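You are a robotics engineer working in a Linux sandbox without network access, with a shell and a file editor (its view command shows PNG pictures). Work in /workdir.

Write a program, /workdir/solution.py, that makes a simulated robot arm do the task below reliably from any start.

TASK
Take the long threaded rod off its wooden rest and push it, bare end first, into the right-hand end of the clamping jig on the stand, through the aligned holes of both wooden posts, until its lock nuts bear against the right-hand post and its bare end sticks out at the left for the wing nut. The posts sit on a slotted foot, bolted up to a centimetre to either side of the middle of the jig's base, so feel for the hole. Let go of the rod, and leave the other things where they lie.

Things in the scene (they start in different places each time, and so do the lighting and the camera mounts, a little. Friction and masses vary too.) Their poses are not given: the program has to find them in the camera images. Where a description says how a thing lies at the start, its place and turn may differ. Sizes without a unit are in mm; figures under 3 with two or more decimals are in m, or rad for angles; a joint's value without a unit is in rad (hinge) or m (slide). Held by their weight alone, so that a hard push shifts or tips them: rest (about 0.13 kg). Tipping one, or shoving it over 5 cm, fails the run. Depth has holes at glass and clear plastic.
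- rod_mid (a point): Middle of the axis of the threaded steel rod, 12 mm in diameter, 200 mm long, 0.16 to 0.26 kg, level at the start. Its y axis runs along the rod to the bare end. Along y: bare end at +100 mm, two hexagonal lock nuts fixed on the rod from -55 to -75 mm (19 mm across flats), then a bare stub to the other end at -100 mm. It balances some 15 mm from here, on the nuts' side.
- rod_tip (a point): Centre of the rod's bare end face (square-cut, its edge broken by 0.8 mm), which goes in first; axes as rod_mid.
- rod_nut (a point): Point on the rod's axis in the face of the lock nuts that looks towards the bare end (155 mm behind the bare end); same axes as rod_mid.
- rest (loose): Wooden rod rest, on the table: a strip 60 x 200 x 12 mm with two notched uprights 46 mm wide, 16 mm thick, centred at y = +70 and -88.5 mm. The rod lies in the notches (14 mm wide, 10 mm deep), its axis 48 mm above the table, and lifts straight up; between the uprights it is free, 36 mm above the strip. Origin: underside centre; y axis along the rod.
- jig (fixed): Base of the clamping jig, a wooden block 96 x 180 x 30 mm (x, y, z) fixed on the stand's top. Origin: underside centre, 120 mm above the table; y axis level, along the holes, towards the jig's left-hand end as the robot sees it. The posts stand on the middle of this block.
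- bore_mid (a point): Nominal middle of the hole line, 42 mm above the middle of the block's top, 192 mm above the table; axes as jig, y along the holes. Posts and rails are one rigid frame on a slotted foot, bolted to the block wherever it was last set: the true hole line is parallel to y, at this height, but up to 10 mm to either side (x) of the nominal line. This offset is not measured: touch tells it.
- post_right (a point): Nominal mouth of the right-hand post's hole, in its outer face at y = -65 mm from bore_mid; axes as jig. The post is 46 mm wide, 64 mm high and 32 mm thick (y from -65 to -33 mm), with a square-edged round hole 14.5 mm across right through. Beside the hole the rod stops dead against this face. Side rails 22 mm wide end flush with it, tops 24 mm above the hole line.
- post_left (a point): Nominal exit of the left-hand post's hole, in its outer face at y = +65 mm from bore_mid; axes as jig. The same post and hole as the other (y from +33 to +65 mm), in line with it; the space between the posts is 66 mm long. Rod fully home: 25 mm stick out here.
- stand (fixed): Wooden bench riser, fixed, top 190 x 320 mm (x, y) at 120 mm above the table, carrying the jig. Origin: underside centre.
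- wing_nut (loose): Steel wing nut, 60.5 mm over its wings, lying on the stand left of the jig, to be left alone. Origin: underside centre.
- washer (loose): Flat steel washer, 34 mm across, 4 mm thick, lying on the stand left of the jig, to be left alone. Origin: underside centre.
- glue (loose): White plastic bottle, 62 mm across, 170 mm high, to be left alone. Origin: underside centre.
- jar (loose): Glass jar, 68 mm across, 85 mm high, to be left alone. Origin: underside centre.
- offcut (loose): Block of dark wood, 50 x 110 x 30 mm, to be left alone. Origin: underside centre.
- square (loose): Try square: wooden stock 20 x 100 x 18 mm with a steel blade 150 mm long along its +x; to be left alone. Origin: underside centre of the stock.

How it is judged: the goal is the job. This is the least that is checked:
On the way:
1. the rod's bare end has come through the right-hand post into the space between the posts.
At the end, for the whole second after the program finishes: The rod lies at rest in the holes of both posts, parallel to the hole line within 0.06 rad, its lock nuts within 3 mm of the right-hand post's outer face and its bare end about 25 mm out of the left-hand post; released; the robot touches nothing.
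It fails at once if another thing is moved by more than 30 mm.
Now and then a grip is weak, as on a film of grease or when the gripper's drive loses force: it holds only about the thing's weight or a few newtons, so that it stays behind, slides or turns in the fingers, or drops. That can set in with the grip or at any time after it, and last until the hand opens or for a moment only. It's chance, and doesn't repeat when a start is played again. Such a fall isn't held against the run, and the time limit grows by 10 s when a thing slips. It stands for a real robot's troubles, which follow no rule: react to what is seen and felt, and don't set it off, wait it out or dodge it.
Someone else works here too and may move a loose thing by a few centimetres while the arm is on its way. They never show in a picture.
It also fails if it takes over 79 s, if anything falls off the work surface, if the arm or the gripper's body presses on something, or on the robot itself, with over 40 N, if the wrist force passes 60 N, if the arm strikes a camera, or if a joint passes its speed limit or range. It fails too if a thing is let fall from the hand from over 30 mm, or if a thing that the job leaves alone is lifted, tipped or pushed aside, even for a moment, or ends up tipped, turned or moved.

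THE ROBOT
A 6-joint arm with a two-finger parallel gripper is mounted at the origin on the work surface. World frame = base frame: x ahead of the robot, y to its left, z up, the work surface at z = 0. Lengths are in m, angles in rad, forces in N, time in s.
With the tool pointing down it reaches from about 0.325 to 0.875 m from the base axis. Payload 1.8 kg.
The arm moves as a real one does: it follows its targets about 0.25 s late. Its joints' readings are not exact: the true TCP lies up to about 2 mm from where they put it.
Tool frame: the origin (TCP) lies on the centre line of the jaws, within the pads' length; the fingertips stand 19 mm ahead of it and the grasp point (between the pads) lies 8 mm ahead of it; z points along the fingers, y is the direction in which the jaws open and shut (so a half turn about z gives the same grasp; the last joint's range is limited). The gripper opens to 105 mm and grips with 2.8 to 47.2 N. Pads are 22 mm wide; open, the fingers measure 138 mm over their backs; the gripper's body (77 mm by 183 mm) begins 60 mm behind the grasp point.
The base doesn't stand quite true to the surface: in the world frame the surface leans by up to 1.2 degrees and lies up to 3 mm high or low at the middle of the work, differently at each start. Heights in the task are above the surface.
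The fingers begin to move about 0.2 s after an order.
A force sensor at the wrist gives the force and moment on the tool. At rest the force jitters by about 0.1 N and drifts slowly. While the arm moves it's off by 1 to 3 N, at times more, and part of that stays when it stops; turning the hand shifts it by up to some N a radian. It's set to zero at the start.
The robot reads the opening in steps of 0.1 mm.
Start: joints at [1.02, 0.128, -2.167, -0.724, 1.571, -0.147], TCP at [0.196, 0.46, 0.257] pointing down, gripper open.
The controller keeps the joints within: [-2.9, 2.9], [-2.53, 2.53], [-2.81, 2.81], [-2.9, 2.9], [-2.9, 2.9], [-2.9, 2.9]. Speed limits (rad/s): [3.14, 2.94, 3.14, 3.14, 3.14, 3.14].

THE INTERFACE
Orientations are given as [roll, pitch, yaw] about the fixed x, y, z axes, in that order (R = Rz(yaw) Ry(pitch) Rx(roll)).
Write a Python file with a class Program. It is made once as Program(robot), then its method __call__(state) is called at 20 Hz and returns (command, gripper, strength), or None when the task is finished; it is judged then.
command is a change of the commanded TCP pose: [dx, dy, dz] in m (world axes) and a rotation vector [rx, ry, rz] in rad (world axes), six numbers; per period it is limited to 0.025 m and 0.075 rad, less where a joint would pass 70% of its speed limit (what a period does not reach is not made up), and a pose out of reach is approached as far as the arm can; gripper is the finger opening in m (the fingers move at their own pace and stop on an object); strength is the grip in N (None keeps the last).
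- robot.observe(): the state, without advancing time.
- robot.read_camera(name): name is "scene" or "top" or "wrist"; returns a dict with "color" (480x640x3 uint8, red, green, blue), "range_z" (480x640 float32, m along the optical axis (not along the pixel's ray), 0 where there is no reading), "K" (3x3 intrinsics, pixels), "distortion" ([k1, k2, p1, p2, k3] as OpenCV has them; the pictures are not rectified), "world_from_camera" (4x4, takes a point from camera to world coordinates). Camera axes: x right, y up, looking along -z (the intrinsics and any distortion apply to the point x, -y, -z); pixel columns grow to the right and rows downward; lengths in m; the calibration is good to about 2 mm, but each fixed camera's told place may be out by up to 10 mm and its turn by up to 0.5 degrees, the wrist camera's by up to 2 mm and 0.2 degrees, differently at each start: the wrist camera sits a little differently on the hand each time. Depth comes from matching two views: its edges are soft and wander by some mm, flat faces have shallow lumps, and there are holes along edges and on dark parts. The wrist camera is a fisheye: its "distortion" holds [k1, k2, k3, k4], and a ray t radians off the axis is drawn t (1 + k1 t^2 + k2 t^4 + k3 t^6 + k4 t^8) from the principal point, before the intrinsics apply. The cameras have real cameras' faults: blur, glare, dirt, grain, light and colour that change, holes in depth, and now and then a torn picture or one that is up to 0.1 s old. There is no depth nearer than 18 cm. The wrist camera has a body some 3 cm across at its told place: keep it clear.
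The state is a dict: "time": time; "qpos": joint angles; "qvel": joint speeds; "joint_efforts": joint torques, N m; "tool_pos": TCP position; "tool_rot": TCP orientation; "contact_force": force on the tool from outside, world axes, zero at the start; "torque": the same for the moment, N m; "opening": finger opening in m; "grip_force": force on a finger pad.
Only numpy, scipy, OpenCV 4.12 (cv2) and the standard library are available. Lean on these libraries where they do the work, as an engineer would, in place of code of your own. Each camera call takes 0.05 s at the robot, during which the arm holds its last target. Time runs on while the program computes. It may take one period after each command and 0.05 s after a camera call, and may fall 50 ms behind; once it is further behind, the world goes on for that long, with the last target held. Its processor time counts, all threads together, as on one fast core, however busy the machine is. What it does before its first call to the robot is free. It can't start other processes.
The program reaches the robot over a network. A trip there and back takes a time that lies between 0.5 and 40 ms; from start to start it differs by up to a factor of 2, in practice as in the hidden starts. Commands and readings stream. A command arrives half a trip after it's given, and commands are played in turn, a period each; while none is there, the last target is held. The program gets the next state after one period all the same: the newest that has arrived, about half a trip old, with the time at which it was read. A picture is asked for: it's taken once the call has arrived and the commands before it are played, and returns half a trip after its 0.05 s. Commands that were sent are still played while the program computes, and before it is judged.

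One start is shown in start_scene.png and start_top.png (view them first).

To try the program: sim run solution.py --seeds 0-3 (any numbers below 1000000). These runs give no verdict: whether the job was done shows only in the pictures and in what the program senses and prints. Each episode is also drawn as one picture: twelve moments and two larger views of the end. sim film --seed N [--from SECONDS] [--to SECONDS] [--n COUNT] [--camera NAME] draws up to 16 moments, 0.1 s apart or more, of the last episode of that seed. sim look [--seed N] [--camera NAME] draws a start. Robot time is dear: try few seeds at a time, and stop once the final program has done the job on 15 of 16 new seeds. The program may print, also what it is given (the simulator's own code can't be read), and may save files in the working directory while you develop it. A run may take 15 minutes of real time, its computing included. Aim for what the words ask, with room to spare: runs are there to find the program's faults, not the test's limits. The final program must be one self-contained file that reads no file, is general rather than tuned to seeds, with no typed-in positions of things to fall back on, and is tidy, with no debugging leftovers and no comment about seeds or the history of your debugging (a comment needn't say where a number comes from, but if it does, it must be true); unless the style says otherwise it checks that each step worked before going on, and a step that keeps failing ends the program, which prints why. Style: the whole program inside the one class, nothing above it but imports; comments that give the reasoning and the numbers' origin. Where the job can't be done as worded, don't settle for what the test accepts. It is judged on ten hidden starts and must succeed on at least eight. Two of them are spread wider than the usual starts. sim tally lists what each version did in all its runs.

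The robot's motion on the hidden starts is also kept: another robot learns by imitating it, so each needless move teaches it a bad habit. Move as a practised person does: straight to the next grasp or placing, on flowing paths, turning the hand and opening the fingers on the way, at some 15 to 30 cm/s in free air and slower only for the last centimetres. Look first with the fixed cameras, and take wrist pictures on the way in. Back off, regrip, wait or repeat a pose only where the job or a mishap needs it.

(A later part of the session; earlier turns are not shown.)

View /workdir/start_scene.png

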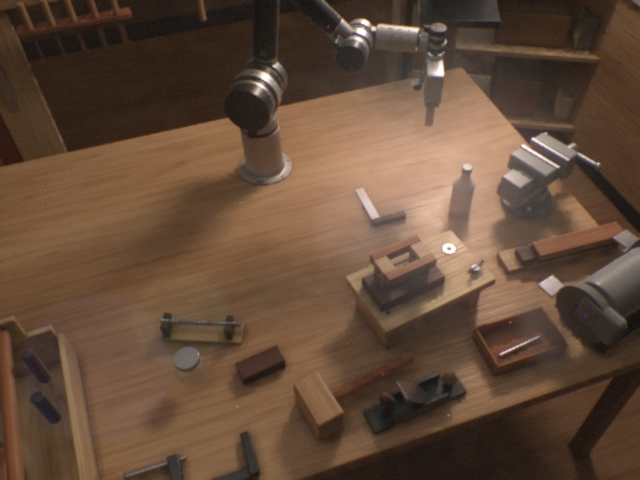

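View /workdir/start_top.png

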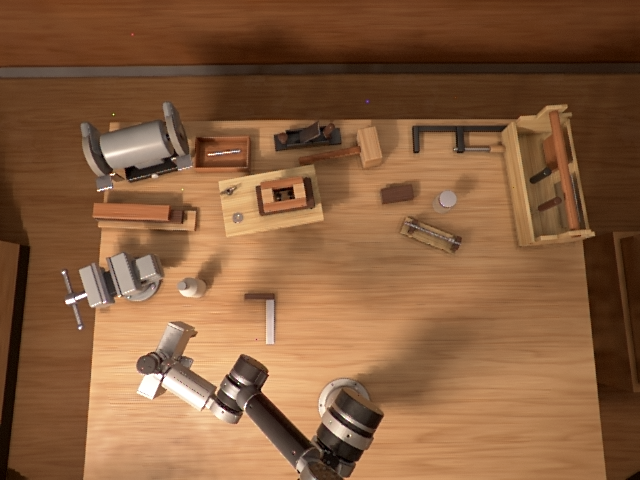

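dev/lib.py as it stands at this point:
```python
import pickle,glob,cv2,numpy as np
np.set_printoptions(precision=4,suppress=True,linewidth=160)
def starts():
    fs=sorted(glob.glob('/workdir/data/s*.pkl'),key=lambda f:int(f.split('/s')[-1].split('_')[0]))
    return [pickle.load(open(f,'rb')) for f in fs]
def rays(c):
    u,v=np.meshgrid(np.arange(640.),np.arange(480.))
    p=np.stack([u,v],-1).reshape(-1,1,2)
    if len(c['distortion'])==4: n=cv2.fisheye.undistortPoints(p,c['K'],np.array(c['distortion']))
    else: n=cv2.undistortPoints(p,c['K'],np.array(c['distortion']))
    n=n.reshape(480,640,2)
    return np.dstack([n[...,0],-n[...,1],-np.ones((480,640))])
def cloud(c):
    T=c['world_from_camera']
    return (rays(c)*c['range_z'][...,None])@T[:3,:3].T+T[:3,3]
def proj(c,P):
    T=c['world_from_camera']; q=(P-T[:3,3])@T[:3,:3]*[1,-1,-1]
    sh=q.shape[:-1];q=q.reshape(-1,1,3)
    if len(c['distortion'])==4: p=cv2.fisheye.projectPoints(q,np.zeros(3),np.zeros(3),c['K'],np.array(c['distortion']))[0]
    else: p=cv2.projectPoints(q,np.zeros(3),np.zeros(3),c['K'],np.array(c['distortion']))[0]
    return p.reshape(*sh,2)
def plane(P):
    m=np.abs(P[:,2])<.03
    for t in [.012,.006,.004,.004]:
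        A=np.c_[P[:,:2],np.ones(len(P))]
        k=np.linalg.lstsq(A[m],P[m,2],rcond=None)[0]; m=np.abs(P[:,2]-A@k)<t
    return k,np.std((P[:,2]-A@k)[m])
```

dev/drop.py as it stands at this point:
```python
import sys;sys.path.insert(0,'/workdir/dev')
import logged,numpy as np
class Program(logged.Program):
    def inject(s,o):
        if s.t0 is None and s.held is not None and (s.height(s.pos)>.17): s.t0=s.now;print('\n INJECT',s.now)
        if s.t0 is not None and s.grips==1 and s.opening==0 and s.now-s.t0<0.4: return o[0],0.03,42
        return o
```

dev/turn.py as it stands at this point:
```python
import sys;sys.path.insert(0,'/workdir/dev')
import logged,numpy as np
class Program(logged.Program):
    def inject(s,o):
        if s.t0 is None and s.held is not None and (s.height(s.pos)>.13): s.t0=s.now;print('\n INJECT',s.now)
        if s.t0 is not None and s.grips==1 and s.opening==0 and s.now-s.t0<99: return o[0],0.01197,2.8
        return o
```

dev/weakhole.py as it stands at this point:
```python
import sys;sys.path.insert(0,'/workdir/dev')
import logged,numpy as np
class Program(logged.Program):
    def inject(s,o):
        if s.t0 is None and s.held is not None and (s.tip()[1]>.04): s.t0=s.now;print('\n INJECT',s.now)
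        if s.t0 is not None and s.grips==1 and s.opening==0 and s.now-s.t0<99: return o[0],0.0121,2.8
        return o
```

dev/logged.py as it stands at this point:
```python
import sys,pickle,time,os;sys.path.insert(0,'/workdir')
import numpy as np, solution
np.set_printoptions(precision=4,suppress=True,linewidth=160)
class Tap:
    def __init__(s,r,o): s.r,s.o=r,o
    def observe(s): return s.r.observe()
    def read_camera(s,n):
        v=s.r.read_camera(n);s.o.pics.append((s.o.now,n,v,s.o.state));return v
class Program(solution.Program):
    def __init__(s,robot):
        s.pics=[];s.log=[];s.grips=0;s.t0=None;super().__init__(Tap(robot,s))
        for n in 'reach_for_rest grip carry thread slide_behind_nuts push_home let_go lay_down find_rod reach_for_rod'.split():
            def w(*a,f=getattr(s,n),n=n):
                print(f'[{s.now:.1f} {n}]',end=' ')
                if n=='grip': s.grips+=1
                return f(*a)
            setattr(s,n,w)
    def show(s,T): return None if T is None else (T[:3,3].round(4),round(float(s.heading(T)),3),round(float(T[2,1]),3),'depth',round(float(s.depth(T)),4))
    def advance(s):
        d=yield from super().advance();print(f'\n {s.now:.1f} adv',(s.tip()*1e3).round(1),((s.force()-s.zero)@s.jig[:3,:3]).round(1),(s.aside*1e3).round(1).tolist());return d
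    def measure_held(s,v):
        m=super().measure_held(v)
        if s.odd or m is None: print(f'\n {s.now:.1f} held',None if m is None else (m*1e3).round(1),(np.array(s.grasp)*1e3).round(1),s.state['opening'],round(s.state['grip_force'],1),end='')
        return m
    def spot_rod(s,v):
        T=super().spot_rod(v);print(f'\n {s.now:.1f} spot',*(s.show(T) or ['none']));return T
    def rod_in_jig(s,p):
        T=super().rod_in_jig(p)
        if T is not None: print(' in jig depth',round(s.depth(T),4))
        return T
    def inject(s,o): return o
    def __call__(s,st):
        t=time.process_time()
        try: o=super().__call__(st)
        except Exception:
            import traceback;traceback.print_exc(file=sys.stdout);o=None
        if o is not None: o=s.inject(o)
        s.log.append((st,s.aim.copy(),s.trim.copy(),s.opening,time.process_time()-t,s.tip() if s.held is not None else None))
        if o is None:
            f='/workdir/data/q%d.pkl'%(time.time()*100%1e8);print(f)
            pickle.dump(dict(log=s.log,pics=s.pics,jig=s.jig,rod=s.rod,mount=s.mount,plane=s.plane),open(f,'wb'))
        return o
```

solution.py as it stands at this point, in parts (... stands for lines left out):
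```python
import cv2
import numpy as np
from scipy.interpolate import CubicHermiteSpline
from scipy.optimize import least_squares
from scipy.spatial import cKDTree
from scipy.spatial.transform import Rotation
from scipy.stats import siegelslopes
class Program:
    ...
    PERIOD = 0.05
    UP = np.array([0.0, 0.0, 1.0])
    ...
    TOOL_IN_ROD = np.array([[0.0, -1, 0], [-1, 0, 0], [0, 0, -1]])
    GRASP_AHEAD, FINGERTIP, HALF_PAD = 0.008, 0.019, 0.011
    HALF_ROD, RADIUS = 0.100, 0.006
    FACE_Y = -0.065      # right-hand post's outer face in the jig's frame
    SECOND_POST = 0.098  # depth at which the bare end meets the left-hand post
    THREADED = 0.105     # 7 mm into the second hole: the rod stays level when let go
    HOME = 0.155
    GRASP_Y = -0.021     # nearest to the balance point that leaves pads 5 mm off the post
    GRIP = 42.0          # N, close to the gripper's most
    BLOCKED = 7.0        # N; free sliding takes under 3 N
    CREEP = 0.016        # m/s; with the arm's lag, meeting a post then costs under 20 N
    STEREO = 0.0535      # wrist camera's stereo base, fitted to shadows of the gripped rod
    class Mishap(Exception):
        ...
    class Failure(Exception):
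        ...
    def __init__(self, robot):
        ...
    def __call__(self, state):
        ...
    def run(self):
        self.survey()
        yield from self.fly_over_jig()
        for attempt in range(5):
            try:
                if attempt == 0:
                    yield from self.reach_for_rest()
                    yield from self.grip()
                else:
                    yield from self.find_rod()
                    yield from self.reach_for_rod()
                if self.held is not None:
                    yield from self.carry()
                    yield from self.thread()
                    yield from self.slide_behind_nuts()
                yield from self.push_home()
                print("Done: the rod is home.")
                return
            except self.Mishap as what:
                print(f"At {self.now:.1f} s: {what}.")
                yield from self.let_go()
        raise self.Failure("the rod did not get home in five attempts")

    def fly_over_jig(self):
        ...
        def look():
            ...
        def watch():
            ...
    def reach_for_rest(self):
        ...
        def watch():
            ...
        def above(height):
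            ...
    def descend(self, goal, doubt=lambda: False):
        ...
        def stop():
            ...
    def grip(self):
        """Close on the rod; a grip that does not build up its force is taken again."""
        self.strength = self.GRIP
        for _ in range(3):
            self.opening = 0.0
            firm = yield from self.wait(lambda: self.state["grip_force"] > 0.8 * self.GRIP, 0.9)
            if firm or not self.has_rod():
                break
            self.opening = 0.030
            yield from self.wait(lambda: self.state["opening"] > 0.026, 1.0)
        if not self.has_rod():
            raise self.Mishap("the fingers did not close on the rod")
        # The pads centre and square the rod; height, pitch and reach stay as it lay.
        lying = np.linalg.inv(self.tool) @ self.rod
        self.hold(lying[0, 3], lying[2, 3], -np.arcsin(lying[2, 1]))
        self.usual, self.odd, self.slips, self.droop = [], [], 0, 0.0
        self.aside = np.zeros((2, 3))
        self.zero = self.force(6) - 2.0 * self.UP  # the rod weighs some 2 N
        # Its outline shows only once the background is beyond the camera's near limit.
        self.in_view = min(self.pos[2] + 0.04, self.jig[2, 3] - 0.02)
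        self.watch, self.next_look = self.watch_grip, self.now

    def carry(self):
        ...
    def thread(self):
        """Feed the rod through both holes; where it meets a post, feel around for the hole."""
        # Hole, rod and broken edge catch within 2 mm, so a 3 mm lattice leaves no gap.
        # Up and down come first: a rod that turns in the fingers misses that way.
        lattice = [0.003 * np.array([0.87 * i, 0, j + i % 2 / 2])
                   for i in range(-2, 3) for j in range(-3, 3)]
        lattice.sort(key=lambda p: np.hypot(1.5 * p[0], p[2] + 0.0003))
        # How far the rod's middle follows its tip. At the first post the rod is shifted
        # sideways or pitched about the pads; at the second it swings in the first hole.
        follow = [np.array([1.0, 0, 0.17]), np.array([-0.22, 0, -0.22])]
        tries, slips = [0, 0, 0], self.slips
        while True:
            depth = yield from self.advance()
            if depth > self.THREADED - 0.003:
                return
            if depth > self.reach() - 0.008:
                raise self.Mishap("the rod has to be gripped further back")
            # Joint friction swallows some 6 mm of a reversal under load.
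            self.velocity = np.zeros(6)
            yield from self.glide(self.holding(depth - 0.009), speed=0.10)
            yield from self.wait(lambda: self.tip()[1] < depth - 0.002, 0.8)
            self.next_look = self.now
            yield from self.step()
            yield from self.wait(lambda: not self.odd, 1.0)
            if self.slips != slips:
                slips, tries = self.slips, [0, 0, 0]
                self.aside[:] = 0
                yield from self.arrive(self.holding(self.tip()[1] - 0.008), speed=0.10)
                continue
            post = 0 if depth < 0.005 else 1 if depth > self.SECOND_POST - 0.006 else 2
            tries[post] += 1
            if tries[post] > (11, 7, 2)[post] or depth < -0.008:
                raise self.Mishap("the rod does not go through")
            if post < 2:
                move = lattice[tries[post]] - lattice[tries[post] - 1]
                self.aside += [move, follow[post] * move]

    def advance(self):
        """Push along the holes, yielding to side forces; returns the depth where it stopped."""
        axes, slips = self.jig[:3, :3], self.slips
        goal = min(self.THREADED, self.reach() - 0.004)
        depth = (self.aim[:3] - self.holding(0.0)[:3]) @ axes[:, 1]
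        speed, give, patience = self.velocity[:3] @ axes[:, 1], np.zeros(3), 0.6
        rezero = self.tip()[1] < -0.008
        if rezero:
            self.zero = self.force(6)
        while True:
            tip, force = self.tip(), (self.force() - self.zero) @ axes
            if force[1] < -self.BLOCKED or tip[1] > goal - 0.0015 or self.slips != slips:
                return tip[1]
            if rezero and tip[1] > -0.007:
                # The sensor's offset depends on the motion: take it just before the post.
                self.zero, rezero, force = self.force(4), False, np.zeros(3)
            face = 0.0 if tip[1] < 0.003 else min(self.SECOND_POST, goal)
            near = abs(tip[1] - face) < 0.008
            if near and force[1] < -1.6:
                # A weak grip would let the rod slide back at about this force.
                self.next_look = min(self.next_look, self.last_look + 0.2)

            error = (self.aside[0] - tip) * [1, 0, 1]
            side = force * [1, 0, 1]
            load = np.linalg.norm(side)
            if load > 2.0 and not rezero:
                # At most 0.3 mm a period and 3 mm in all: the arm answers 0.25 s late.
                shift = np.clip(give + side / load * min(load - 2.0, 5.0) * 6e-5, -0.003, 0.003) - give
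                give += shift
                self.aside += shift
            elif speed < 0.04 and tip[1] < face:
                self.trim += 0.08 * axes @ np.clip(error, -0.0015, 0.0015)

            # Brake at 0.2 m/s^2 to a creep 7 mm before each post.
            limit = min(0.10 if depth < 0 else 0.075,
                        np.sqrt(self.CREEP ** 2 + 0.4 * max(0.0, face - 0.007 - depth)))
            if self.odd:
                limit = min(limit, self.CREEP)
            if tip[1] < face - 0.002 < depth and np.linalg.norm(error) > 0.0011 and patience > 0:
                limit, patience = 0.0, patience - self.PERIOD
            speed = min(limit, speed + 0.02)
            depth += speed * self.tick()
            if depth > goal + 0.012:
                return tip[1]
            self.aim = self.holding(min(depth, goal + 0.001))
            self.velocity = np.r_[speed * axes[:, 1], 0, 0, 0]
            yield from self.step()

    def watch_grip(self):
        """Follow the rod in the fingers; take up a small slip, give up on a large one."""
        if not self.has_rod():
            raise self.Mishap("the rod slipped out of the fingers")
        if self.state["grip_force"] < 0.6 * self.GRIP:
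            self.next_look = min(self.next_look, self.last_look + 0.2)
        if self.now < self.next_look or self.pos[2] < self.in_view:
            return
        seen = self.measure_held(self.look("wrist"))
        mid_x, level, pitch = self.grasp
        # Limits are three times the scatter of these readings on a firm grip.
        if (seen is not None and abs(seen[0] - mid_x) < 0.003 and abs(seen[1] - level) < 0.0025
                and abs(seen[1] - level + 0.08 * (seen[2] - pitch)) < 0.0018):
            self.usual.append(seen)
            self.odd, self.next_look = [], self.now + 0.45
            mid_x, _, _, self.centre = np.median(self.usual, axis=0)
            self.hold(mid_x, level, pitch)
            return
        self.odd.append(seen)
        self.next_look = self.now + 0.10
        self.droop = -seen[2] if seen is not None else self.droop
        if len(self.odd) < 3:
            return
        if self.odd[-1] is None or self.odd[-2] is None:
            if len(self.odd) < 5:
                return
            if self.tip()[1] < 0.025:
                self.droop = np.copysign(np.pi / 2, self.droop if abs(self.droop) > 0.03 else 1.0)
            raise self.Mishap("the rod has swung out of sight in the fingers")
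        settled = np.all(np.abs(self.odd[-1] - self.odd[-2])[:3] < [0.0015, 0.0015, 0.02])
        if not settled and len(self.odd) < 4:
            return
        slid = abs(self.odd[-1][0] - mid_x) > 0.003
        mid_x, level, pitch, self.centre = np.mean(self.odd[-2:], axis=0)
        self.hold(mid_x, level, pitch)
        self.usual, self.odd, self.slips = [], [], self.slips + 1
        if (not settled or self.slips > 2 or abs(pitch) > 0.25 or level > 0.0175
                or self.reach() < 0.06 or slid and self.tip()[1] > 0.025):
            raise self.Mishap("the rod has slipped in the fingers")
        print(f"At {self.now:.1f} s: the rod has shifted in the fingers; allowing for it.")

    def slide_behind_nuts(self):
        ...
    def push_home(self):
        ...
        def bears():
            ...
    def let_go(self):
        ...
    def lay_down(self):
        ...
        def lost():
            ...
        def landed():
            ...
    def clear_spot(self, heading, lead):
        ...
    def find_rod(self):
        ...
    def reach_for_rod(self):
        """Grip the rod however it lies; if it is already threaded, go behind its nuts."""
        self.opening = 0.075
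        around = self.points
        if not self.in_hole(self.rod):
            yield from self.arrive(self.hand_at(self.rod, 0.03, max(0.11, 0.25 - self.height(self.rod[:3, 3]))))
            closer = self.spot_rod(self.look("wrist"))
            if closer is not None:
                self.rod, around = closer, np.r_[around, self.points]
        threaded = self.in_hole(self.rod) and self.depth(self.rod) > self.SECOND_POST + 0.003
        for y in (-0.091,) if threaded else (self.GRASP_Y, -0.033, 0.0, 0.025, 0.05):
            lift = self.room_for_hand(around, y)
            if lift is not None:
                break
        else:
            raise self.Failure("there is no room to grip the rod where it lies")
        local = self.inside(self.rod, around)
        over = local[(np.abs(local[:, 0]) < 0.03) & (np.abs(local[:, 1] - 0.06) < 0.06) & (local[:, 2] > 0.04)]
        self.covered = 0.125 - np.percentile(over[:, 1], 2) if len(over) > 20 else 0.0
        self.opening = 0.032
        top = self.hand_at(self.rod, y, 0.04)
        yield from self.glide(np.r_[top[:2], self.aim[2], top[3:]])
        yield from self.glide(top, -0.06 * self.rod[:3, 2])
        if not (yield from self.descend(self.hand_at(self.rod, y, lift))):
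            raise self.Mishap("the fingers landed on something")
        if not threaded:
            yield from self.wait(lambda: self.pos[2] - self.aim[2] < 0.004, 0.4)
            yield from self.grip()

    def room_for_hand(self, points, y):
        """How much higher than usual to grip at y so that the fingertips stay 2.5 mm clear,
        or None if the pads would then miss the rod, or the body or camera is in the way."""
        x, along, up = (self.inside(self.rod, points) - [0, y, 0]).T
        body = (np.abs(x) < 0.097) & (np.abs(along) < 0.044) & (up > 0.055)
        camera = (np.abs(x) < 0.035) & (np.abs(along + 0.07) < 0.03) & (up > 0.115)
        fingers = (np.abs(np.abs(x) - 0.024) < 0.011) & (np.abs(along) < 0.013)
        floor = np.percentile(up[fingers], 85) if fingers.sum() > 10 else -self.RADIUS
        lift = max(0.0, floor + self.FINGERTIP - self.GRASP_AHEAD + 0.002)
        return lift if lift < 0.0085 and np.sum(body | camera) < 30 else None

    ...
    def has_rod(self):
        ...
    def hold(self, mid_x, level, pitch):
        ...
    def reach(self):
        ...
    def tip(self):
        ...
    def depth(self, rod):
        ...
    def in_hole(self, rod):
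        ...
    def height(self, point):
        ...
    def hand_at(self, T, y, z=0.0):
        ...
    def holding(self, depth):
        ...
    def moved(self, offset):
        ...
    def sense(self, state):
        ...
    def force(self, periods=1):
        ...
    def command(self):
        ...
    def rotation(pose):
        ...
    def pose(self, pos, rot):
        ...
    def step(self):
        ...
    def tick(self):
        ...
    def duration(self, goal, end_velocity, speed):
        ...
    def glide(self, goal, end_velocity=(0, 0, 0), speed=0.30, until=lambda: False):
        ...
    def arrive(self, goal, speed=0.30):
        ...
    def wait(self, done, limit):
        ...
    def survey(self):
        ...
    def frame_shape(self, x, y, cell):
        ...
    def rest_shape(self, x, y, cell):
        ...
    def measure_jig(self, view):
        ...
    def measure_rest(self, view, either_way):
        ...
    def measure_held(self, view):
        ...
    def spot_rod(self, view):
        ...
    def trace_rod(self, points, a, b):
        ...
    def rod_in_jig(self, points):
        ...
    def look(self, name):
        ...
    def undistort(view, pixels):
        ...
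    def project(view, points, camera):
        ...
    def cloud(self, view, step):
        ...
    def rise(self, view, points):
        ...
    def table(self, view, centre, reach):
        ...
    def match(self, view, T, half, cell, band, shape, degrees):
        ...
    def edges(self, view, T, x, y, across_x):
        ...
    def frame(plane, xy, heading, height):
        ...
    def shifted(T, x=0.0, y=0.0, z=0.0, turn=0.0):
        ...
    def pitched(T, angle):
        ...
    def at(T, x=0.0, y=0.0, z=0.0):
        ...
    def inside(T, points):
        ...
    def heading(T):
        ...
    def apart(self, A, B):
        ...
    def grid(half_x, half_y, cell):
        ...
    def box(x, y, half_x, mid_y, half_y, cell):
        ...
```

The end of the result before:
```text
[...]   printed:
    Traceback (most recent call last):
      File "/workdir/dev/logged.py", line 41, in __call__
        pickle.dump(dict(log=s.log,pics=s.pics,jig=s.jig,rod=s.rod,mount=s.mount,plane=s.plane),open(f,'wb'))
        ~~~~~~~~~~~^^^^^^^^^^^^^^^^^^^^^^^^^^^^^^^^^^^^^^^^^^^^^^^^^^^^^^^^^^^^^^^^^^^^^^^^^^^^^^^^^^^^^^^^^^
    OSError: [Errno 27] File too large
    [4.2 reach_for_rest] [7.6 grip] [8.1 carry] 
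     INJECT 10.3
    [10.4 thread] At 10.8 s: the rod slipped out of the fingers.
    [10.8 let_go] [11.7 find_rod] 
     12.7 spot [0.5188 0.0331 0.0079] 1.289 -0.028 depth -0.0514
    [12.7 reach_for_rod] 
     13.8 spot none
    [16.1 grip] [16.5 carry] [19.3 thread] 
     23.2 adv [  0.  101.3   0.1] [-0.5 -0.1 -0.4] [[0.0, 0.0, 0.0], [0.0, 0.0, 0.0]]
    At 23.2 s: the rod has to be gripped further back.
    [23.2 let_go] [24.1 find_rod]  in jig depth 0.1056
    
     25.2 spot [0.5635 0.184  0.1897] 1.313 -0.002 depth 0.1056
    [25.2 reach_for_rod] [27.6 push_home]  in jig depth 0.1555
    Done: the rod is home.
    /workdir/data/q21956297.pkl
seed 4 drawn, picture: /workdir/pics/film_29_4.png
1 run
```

```bash
cd /workdir; rm -f data/q2194* data/q2195*; python3 - <<'E'
s=open('solution.py').read()
def rep(a,b):
    global s
    assert s.count(a)==1,(s.count(a),a)
    s=s.replace(a,b)
rep("self.in_view = min(self.pos[2] + 0.04, self.jig[2, 3] - 0.02)","self.in_view = -np.inf if self.in_hole(self.rod) else self.pos[2] + 0.06")
rep('''        seen = self.measure_held(self.look("wrist"))
''','''        seen, self.in_view = self.measure_held(self.look("wrist")), -np.inf
''')
rep("if depth > self.THREADED - 0.003:","if depth > self.SECOND_POST + 0.003:")
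rep("goal = min(self.THREADED, self.reach() - 0.004)","goal = min(self.THREADED, self.reach() - 0.003)")
rep("depth > self.reach() - 0.008:","depth > self.reach() - 0.006:")
rep("range(5):\n            try","range(6):\n            try")
rep("in five attempts","in six attempts")
rep('''        if not (yield from self.descend(self.hand_at(self.rod, y, lift))):
            raise self.Mishap("the fingers landed on something")
        if not threaded:
            yield from self.wait(lambda: self.pos[2] - self.aim[2] < 0.004, 0.4)
            yield from self.grip()
''','''        if not (yield from self.descend(self.hand_at(self.rod, y, lift))):
            raise self.Mishap("the fingers landed on something")
        if lift > 0:
            # On a flat surface the pads only just reach the rod: feel for the surface.
            zero = self.force(2)
            yield from self.glide(self.hand_at(self.rod, y, lift - 0.009), speed=0.012,
                                  until=lambda: (self.force() - zero)[2] > 3)
            self.aim[2], self.velocity = self.pos[2] + 0.0005, np.zeros(6)
        if not threaded:
            yield from self.grip()
''')
rep("fingertips stay 2.5 mm clear","fingertips stay 2 mm clear")
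rep("return lift if lift < 0.0085","return lift if lift < 0.009")
open('solution.py','w').write(s)
s=open('dev/logged.py').read()
rep("s.o.pics.append((s.o.now,n,v,s.o.state))","s.o.pics.append((s.o.now,n,v,s.o.state))")
rep("pics=s.pics,","pics=[(t,n,dict(v,color=cv2.imencode('.jpg',v['color'])[1],range_z=cv2.imencode('.png',(np.clip(v['range_z'],0,6)*1e4).astype(np.uint16))[1]),q) for t,n,v,q in s.pics],")
rep("import numpy as np,","import cv2,numpy as np,")
open('dev/logged.py','w').write(s)
E
cd dev; python3 - <<'E'
from lib import *
d=pickle.load(open('../data/q21938684.pkl','rb'))
print([(round(l[0]['time'],2),round(l[4],3)) for l in d['log'] if l[4]>.03])
print([round(p[0],2) for p in d['pics']])
for l in d['log']:
    if 11<l[0]['time']<17.5: print(round(l[0]['time'],2),None if l[5] is None else (l[5]*1e3).round(1),l[0]['contact_force'].round(1),l[0]['opening'])
E
cd ..; sim run dev/drop.py --seeds 3; sim run dev/turn.py --seeds 5; sim run dev/weakhole.py --seeds 6
```

```text
[(0.0, 0.152), (3.3, 0.034), (3.47, 0.043), (3.63, 0.049), (3.8, 0.036), (5.22, 0.059), (5.39, 0.051), (5.71, 0.058), (6.03, 0.043), (6.35, 0.05), (17.14, 0.066)]
[0.0, 0.0, 3.3, 3.47, 3.63, 3.8, 5.22, 5.39, 5.71, 6.03, 6.35, 8.12, 8.58, 9.05, 9.53, 9.99, 10.46, 10.93, 11.4, 11.87, 12.33, 12.81, 13.28, 17.14]
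11.05 [0.  5.8 0.2] [-2.4 -1.7 -2.3] 0.01104
11.1 [0.  6.5 0.2] [-2.5 -1.9 -2.5] 0.01104
11.15 [0.1 7.2 0.2] [-2.7 -2.3 -2.4] 0.01104
11.2 [0.1 8.3 0.2] [-3.1 -2.4 -1.9] 0.01104
11.25 [ 0.1 10.1  0.1] [-3.2 -2.6 -1.8] 0.01104
11.3 [ 0.1 12.6  0.1] [-3.  -2.7 -2.2] 0.01104
11.35 [ 0.1 15.6  0.1] [-2.7 -2.3 -2. ] 0.01104
11.4 [ 0.1 18.9  0.1] [-2.9 -2.1 -2.7] 0.01104
11.52 [ 0.1 27.3  0.2] [-2.9 -2.1 -2.5] 0.01104
11.57 [ 0.  30.5  0.2] [-3.  -2.3 -2.8] 0.01104
11.62 [ 0.  33.4  0.2] [-2.5 -2.6 -2.1] 0.01104
11.67 [ 0.1 36.5  0.2] [-2.9 -2.3 -2.3] 0.01104
11.72 [ 0.1 40.   0.2] [-3.  -2.6 -2. ] 0.01104
11.77 [ 0.1 43.9  0.2] [-2.8 -3.  -3.1] 0.01104
11.82 [ 0.1 47.8  0.1] [-2.7 -2.6 -2.8] 0.01104
11.87 [ 0.1 51.8  0.2] [-3.2 -2.  -2.5] 0.01104
11.98 [ 0.1 60.7  0.2] [-2.2 -1.7 -2.4] 0.01104
12.03 [-0.  64.1  0.2] [-2.9 -1.5 -2.8] 0.01104
12.08 [ 0.  67.   0.2] [-2.6 -2.1 -2.7] 0.01104
12.13 [ 0.1 70.1  0.2] [-2.6 -1.9 -2.1] 0.01104
12.18 [ 0.1 73.6  0.2] [-2.8 -1.8 -2.5] 0.01104
12.23 [ 0.1 77.3  0.2] [-2.3 -1.6 -2.2] 0.01104
12.28 [ 0.1 80.8  0.2] [-2.4 -1.8 -2.5] 0.01104
12.33 [-0.  84.   0.1] [-2.5 -1.6 -2.3] 0.01104
12.46 [-0.2 89.5  0.1] [-2.7 -2.1 -2.2] 0.01104
12.51 [-0.2 90.8  0. ] [-2.8 -2.1 -2.2] 0.01104
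12.56 [-0.2 91.8  0. ] [-2.6 -2.3 -2.2] 0.01104
12.61 [-0.2 92.5 -0. ] [-2.1 -2.2 -2.2] 0.01104
12.66 [-0.2 93.3 -0.1] [-2.2 -1.9 -1.9] 0.01104
12.71 [-0.2 94.2 -0.1] [-2.4 -2.1 -1.4] 0.01104
12.76 [-0.2 95.1 -0.1] [-2.  -2.3 -1.3] 0.01104
12.81 [-0.3 95.9 -0.1] [-1.9 -2.4 -1. ] 0.01104
12.93 [-0.4 97.9 -0.1] [-1.9 -2.3 -0.6] 0.01104
12.97 [-0.4 98.7 -0.2] [-1.7 -2.3 -0.4] 0.01104
13.03 [-0.4 99.3 -0.1] [-1.4 -2.6 -0.2] 0.01104
13.07 [ -0.4 100.   -0.2] [-1.2 -2.9 -0. ] 0.01104
13.12 [ -0.4 100.8  -0.1] [-1.2 -2.9  0.2] 0.01104
13.18 [ -0.5 101.6  -0.2] [-0.5 -3.   0.2] 0.01104
13.22 [ -0.5 102.5  -0.1] [-0.4 -3.1  0.4] 0.01104
13.28 [ -0.6 103.3  -0.2] [ 0.4 -3.3  0.6] 0.01104
13.39 None [ 1.  -3.7  1.2] 0.01104
13.44 None [ 1.8 -3.7  1.5] 0.01104
13.49 None [ 0.9 -3.5  1. ] 0.01104
13.54 None [-1.3 -2.8 -1.2] 0.01104
13.59 None [-1.9 -2.5 -1.9] 0.01104
13.64 None [-2.9 -2.3 -0.4] 0.01332
13.69 None [-2.7 -2.4 -0.2] 0.02016
13.74 None [-2.6 -2.4 -0.4] 0.0282
13.79 None [-2.6 -2.3 -0. ] 0.031920000000000004
13.84 None [-2.8 -2.2 -0.2] 0.03324
13.89 None [-2.6 -2.2 -0.1] 0.03372
13.94 None [-2.7 -2.1 -0.2] 0.033960000000000004
13.99 None [-2.7 -1.2 -0.8] 0.033960000000000004
14.04 None [-3.2 -2.2 -0.6] 0.033960000000000004
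14.09 None [-2.9 -1.3  0.1] 0.033960000000000004
14.14 None [-2.9 -1.6  0.6] 0.033960000000000004
14.19 None [-2.6 -2.2  0.9] 0.033960000000000004
14.24 None [-3.2 -2.   0.3] 0.033960000000000004
14.29 None [-3.  -2.2  0.4] 0.033960000000000004
14.34 None [-2.7 -2.6 -0.3] 0.033960000000000004
14.39 None [-2.4 -1.5 -0.2] 0.033960000000000004
14.44 None [-2.8 -2.3 -0.7] 0.033960000000000004
14.49 None [-3.3 -2.8 -0.5] 0.033960000000000004
14.54 None [-2.6 -2.4 -0.6] 0.033960000000000004
14.59 None [-2.2 -2.1 -0.4] 0.033960000000000004
14.64 None [-2.8 -2.1 -0.7] 0.033960000000000004
14.69 None [-2.7 -2.1 -0.2] 0.033960000000000004
14.74 None [-2.8 -2.1 -0.2] 0.0318
14.79 None [-2.7 -2.  -0.2] 0.02496
14.84 None [-2.5 -2.1 -0.2] 0.018600000000000002
14.89 None [-2.6 -2.1 -0. ] 0.0162
14.94 None [-2.6 -2.2  0. ] 0.01548
14.99 None [-2.8 -2.2 -0.1] 0.01512
15.04 None [-2.7 -2.2 -0.2] 0.015000000000000001
15.09 None [-2.6 -2.2  0. ] 0.015000000000000001
15.14 None [-2.5 -2.1 -0.3] 0.015000000000000001
15.19 None [-2.5 -2.5 -0.2] 0.015000000000000001
15.24 None [-2.6 -2.7 -0.1] 0.015000000000000001
15.29 None [-1.9 -3.   0. ] 0.015000000000000001
15.34 None [-2.6 -2.6  0.6] 0.015000000000000001
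15.39 None [-2.5 -3.1  0.6] 0.015000000000000001
15.44 None [-2.7 -1.9 -0.2] 0.015000000000000001
15.49 None [-2.8 -2.  -0.1] 0.015000000000000001
15.54 None [-3.3 -2.5  0.2] 0.015000000000000001
15.59 None [-3.7 -2.7 -0.2] 0.015000000000000001
15.64 None [-2.9 -3.   0.3] 0.015000000000000001
15.69 None [-2.6 -2.5 -0.4] 0.015000000000000001
15.74 None [-1.9 -2.6 -0.5] 0.015000000000000001
15.79 None [-1.5 -2.7 -0.1] 0.015000000000000001
15.84 None [-2.2 -2.1 -0.2] 0.015000000000000001
15.89 None [-2.4 -2.3 -0.2] 0.015000000000000001
15.94 None [-2.9 -2.4 -0.2] 0.015000000000000001
15.99 None [-3.  -2.3 -0.2] 0.015000000000000001
16.04 None [-2.7 -2.4  0. ] 0.015000000000000001
16.09 None [-2.8 -2.9 -0.3] 0.015000000000000001
16.14 None [ -2.2 -13.9  -2.7] 0.015000000000000001
16.19 None [ -2.  -15.   -2.8] 0.015000000000000001
16.24 None [ -1.9 -17.7  -2.6] 0.015000000000000001
16.29 None [ -1.7 -19.7  -2.6] 0.015000000000000001
16.34 None [ -2.7 -21.1  -5.1] 0.015000000000000001
16.39 None [ -1.  -19.5  -3.5] 0.01716
16.44 None [  4.6 -12.   -1.3] 0.024
16.49 None [-2.6 -1.6 -0.2] 0.03264
16.54 None [-2.  -1.2 -1. ] 0.04188
16.59 None [-2.5 -2.5 -0.5] 0.05136
16.64 None [-2.1 -1.3  0.1] 0.05976
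16.69 None [-1.7 -1.3  0.3] 0.06312
16.74 None [-2.  -2.  -0.6] 0.06432
16.79 None [-2.1 -2.5 -0.3] 0.0648
16.84 None [-3.2 -1.9  0. ] 0.06492
16.89 None [-2.6 -2.9  0.1] 0.06492
16.94 None [-3.  -1.9  0.6] 0.06504
16.99 None [-2.9 -2.3  0.3] 0.06504
17.04 None [-2.8 -1.9  0.2] 0.06504
17.09 None [-2.2 -1.7  0.2] 0.06504
17.14 None [-2.7 -2.2  0.3] 0.06504
seed 3: ran (27.77 s, 0.1 s of it while the program computed)
  peaks (forces smoothed over 0.04 s; joint_speed as a share of its limit): {'wrist_N': 39.63, 'joint_speed': 0.33}
  printed:
    [4.0 reach_for_rest] [6.6 grip] [7.0 carry] 
     INJECT 8.2667
    At 8.7 s: the rod slipped out of the fingers.
    [8.7 let_go] [9.3 find_rod] 
     10.4 spot [ 0.6338 -0.1937  0.0065] 1.737 -0.02 depth -0.0799
    [10.4 reach_for_rod] 
     11.7 spot [ 0.6343 -0.1949  0.0063] 1.737 -0.021 depth -0.081
    [14.8 grip] [15.2 carry] 
     16.3 held [-17.9   9.7   2.7   0.1] [-21.    9.6   1.2] 0.01104 42.0
     16.4 held [-17.8   9.9  -4.8   0.1] [-21.    9.6   1.2] 0.01104 42.0At 16.4 s: the rod has shifted in the fingers; allowing for it.
    [18.4 thread] 
     22.5 adv [ -0.  104.1   0.1] [-0.3  0.3  0.1] [[0.0, 0.0, 0.0], [0.0, 0.0, 0.0]]
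    [22.5 slide_behind_nuts] [23.6 push_home]  in jig depth 0.1546
    Done: the rod is home.
    /workdir/data/q21964699.pkl
seed 3 drawn, picture: /workdir/pics/film_30_3.png
1 run
seed 5: ran (53.77 s, 0.47 s of it while the program computed)
  peaks (forces smoothed over 0.04 s; joint_speed as a share of its limit): {'wrist_N': 47.01, 'joint_speed': 0.43}
  printed:
    [4.0 reach_for_rest] [7.4 grip] [7.8 carry] 
     INJECT 8.6917
    
     9.2 held None [-22.1  10.    1.8] 0.012 0.0
     9.3 held None [-22.1  10.    1.8] 0.012 0.0
     9.5 held None [-22.1  10.    1.8] 0.012 0.0
     9.6 held None [-22.1  10.    1.8] 0.012 0.0
     9.7 held None [-22.1  10.    1.8] 0.012 0.0At 9.7 s: the rod has swung out of sight in the fingers.
    [9.7 let_go] [9.7 lay_down] [17.0 find_rod] 
     18.1 spot [ 0.61   -0.202  -0.0013] 2.28 -0.008 depth -0.3209
    [18.1 reach_for_rod] 
     19.6 spot [ 0.6118 -0.2026 -0.0008] 2.277 -0.009 depth -0.3208
    [22.4 grip] [22.8 carry] 
     24.5 held [-21.   11.    3.9   0.9] [-21.   13.2   2.8] 0.01104 42.0
     24.7 held [-21.   10.5  11.8   0.8] [-21.   13.2   2.8] 0.01104 42.0At 24.7 s: the rod has shifted in the fingers; allowing for it.
    [25.0 thread] 
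     26.5 adv [ 0.4 -0.2  0. ] [ 0.4 -8.3  0.3] [[0.0, 0.0, 0.0], [0.0, 0.0, 0.0]]
    
     28.1 adv [ 0.3 -0.3 -2.9] [ -0.8 -10.6   1.8] [[0.0, 0.0, -3.0], [0.0, 0.0, -0.5]]
    
     29.8 adv [-0.6  0.1  2.1] [ -0.2 -11.3   0. ] [[0.0, 0.0, 3.0], [0.0, 0.0, 0.5]]
    
     31.5 adv [-3.7 -0.4 -1.4] [ -1.6 -11.3  -0.2] [[-2.6, 0.0, -1.5], [-2.6, 0.0, -0.3]]
    
     33.4 adv [ 3.1 -0.3 -1.8] [-0.1 -8.1  0.6] [[2.6, 0.0, -1.5], [2.6, 0.0, -0.3]]
    
     35.0 adv [-3.6 -0.5  1.7] [ 0.3 -9.2 -0.1] [[-2.6, 0.0, 1.5], [-2.6, 0.0, 0.3]]
    
     36.8 adv [2.3 0.1 0.8] [-0.3 -7.9  0.5] [[2.6, 0.0, 1.5], [2.6, 0.0, 0.3]]
    
     38.6 adv [-0.2 -0.4 -5.4] [-0.7 -8.3  0.4] [[0.0, 0.0, -6.0], [0.0, 0.0, -1.0]]
    
     40.2 adv [-4.3 -0.4 -5.3] [  0.3 -12.    0.1] [[-2.6, 0.0, -4.5], [-2.6, 0.0, -0.8]]
    
     41.8 adv [ 2.5 -0.4 -5.1] [-0.2 -7.6  0.6] [[2.6, 0.0, -4.5], [2.6, 0.0, -0.8]]
    
     43.6 adv [-4.  -0.3  4.2] [  0.4 -13.7  -0.1] [[-2.6, 0.0, 4.5], [-2.6, 0.0, 0.8]]
    
     48.0 adv [  1.5 104.    4.5] [-0.3 -0.6  0.1] [[1.6, 0.0, 5.7], [1.6, 0.0, 1.9]]
    [48.0 slide_behind_nuts] [49.1 push_home]  in jig depth 0.1545
    Done: the rod is home.
    /workdir/data/q21974095.pkl
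seed 5 drawn, picture: /workdir/pics/film_31_5.png
1 run
seed 6: ran (23.96 s, 0.17 s of it while the program computed)
  peaks (forces smoothed over 0.04 s; joint_speed as a share of its limit): {'wrist_N': 19.3, 'joint_speed': 0.43}
  printed:
    [4.0 reach_for_rest] [6.3 grip] [6.8 carry] [8.3 thread] 
     INJECT 10.7417
    
     11.3 held [-3.6 17.2 81.   0.9] [-22.1  10.2   2.4] 0.01212 0.2
     11.5 held [ 1.1 16.2 82.   1.5] [-22.1  10.2   2.4] 0.01212 0.2
     11.6 held [ 2.8 16.3 78.2  1.4] [-22.1  10.2   2.4] 0.01212 0.2At 11.6 s: the rod has slipped in the fingers.
    [11.6 let_go] [12.5 find_rod]  in jig depth 0.0677
    
     13.6 spot [ 0.504  -0.0402  0.1897] 1.485 0.117 depth 0.0677
    [13.6 reach_for_rod] [15.7 grip] [16.1 carry] 
     16.8 held [-19.5   9.   36.5   1.1] [-19.4   9.3   0.8] 0.01104 42.0
     16.9 held [-19.5   9.8  12.9   1.2] [-19.4   9.3   0.8] 0.01104 42.0[17.0 thread] 
     18.6 adv [ -0.4 104.    0.2] [ 0.5  0.3 -0.4] [[0.0, 0.0, 0.0], [0.0, 0.0, 0.0]]
    [18.6 slide_behind_nuts] [19.7 push_home]  in jig depth 0.155
    Done: the rod is home.
    /workdir/data/q21977948.pkl
seed 6 drawn, picture: /workdir/pics/film_32_6.png
1 run
```

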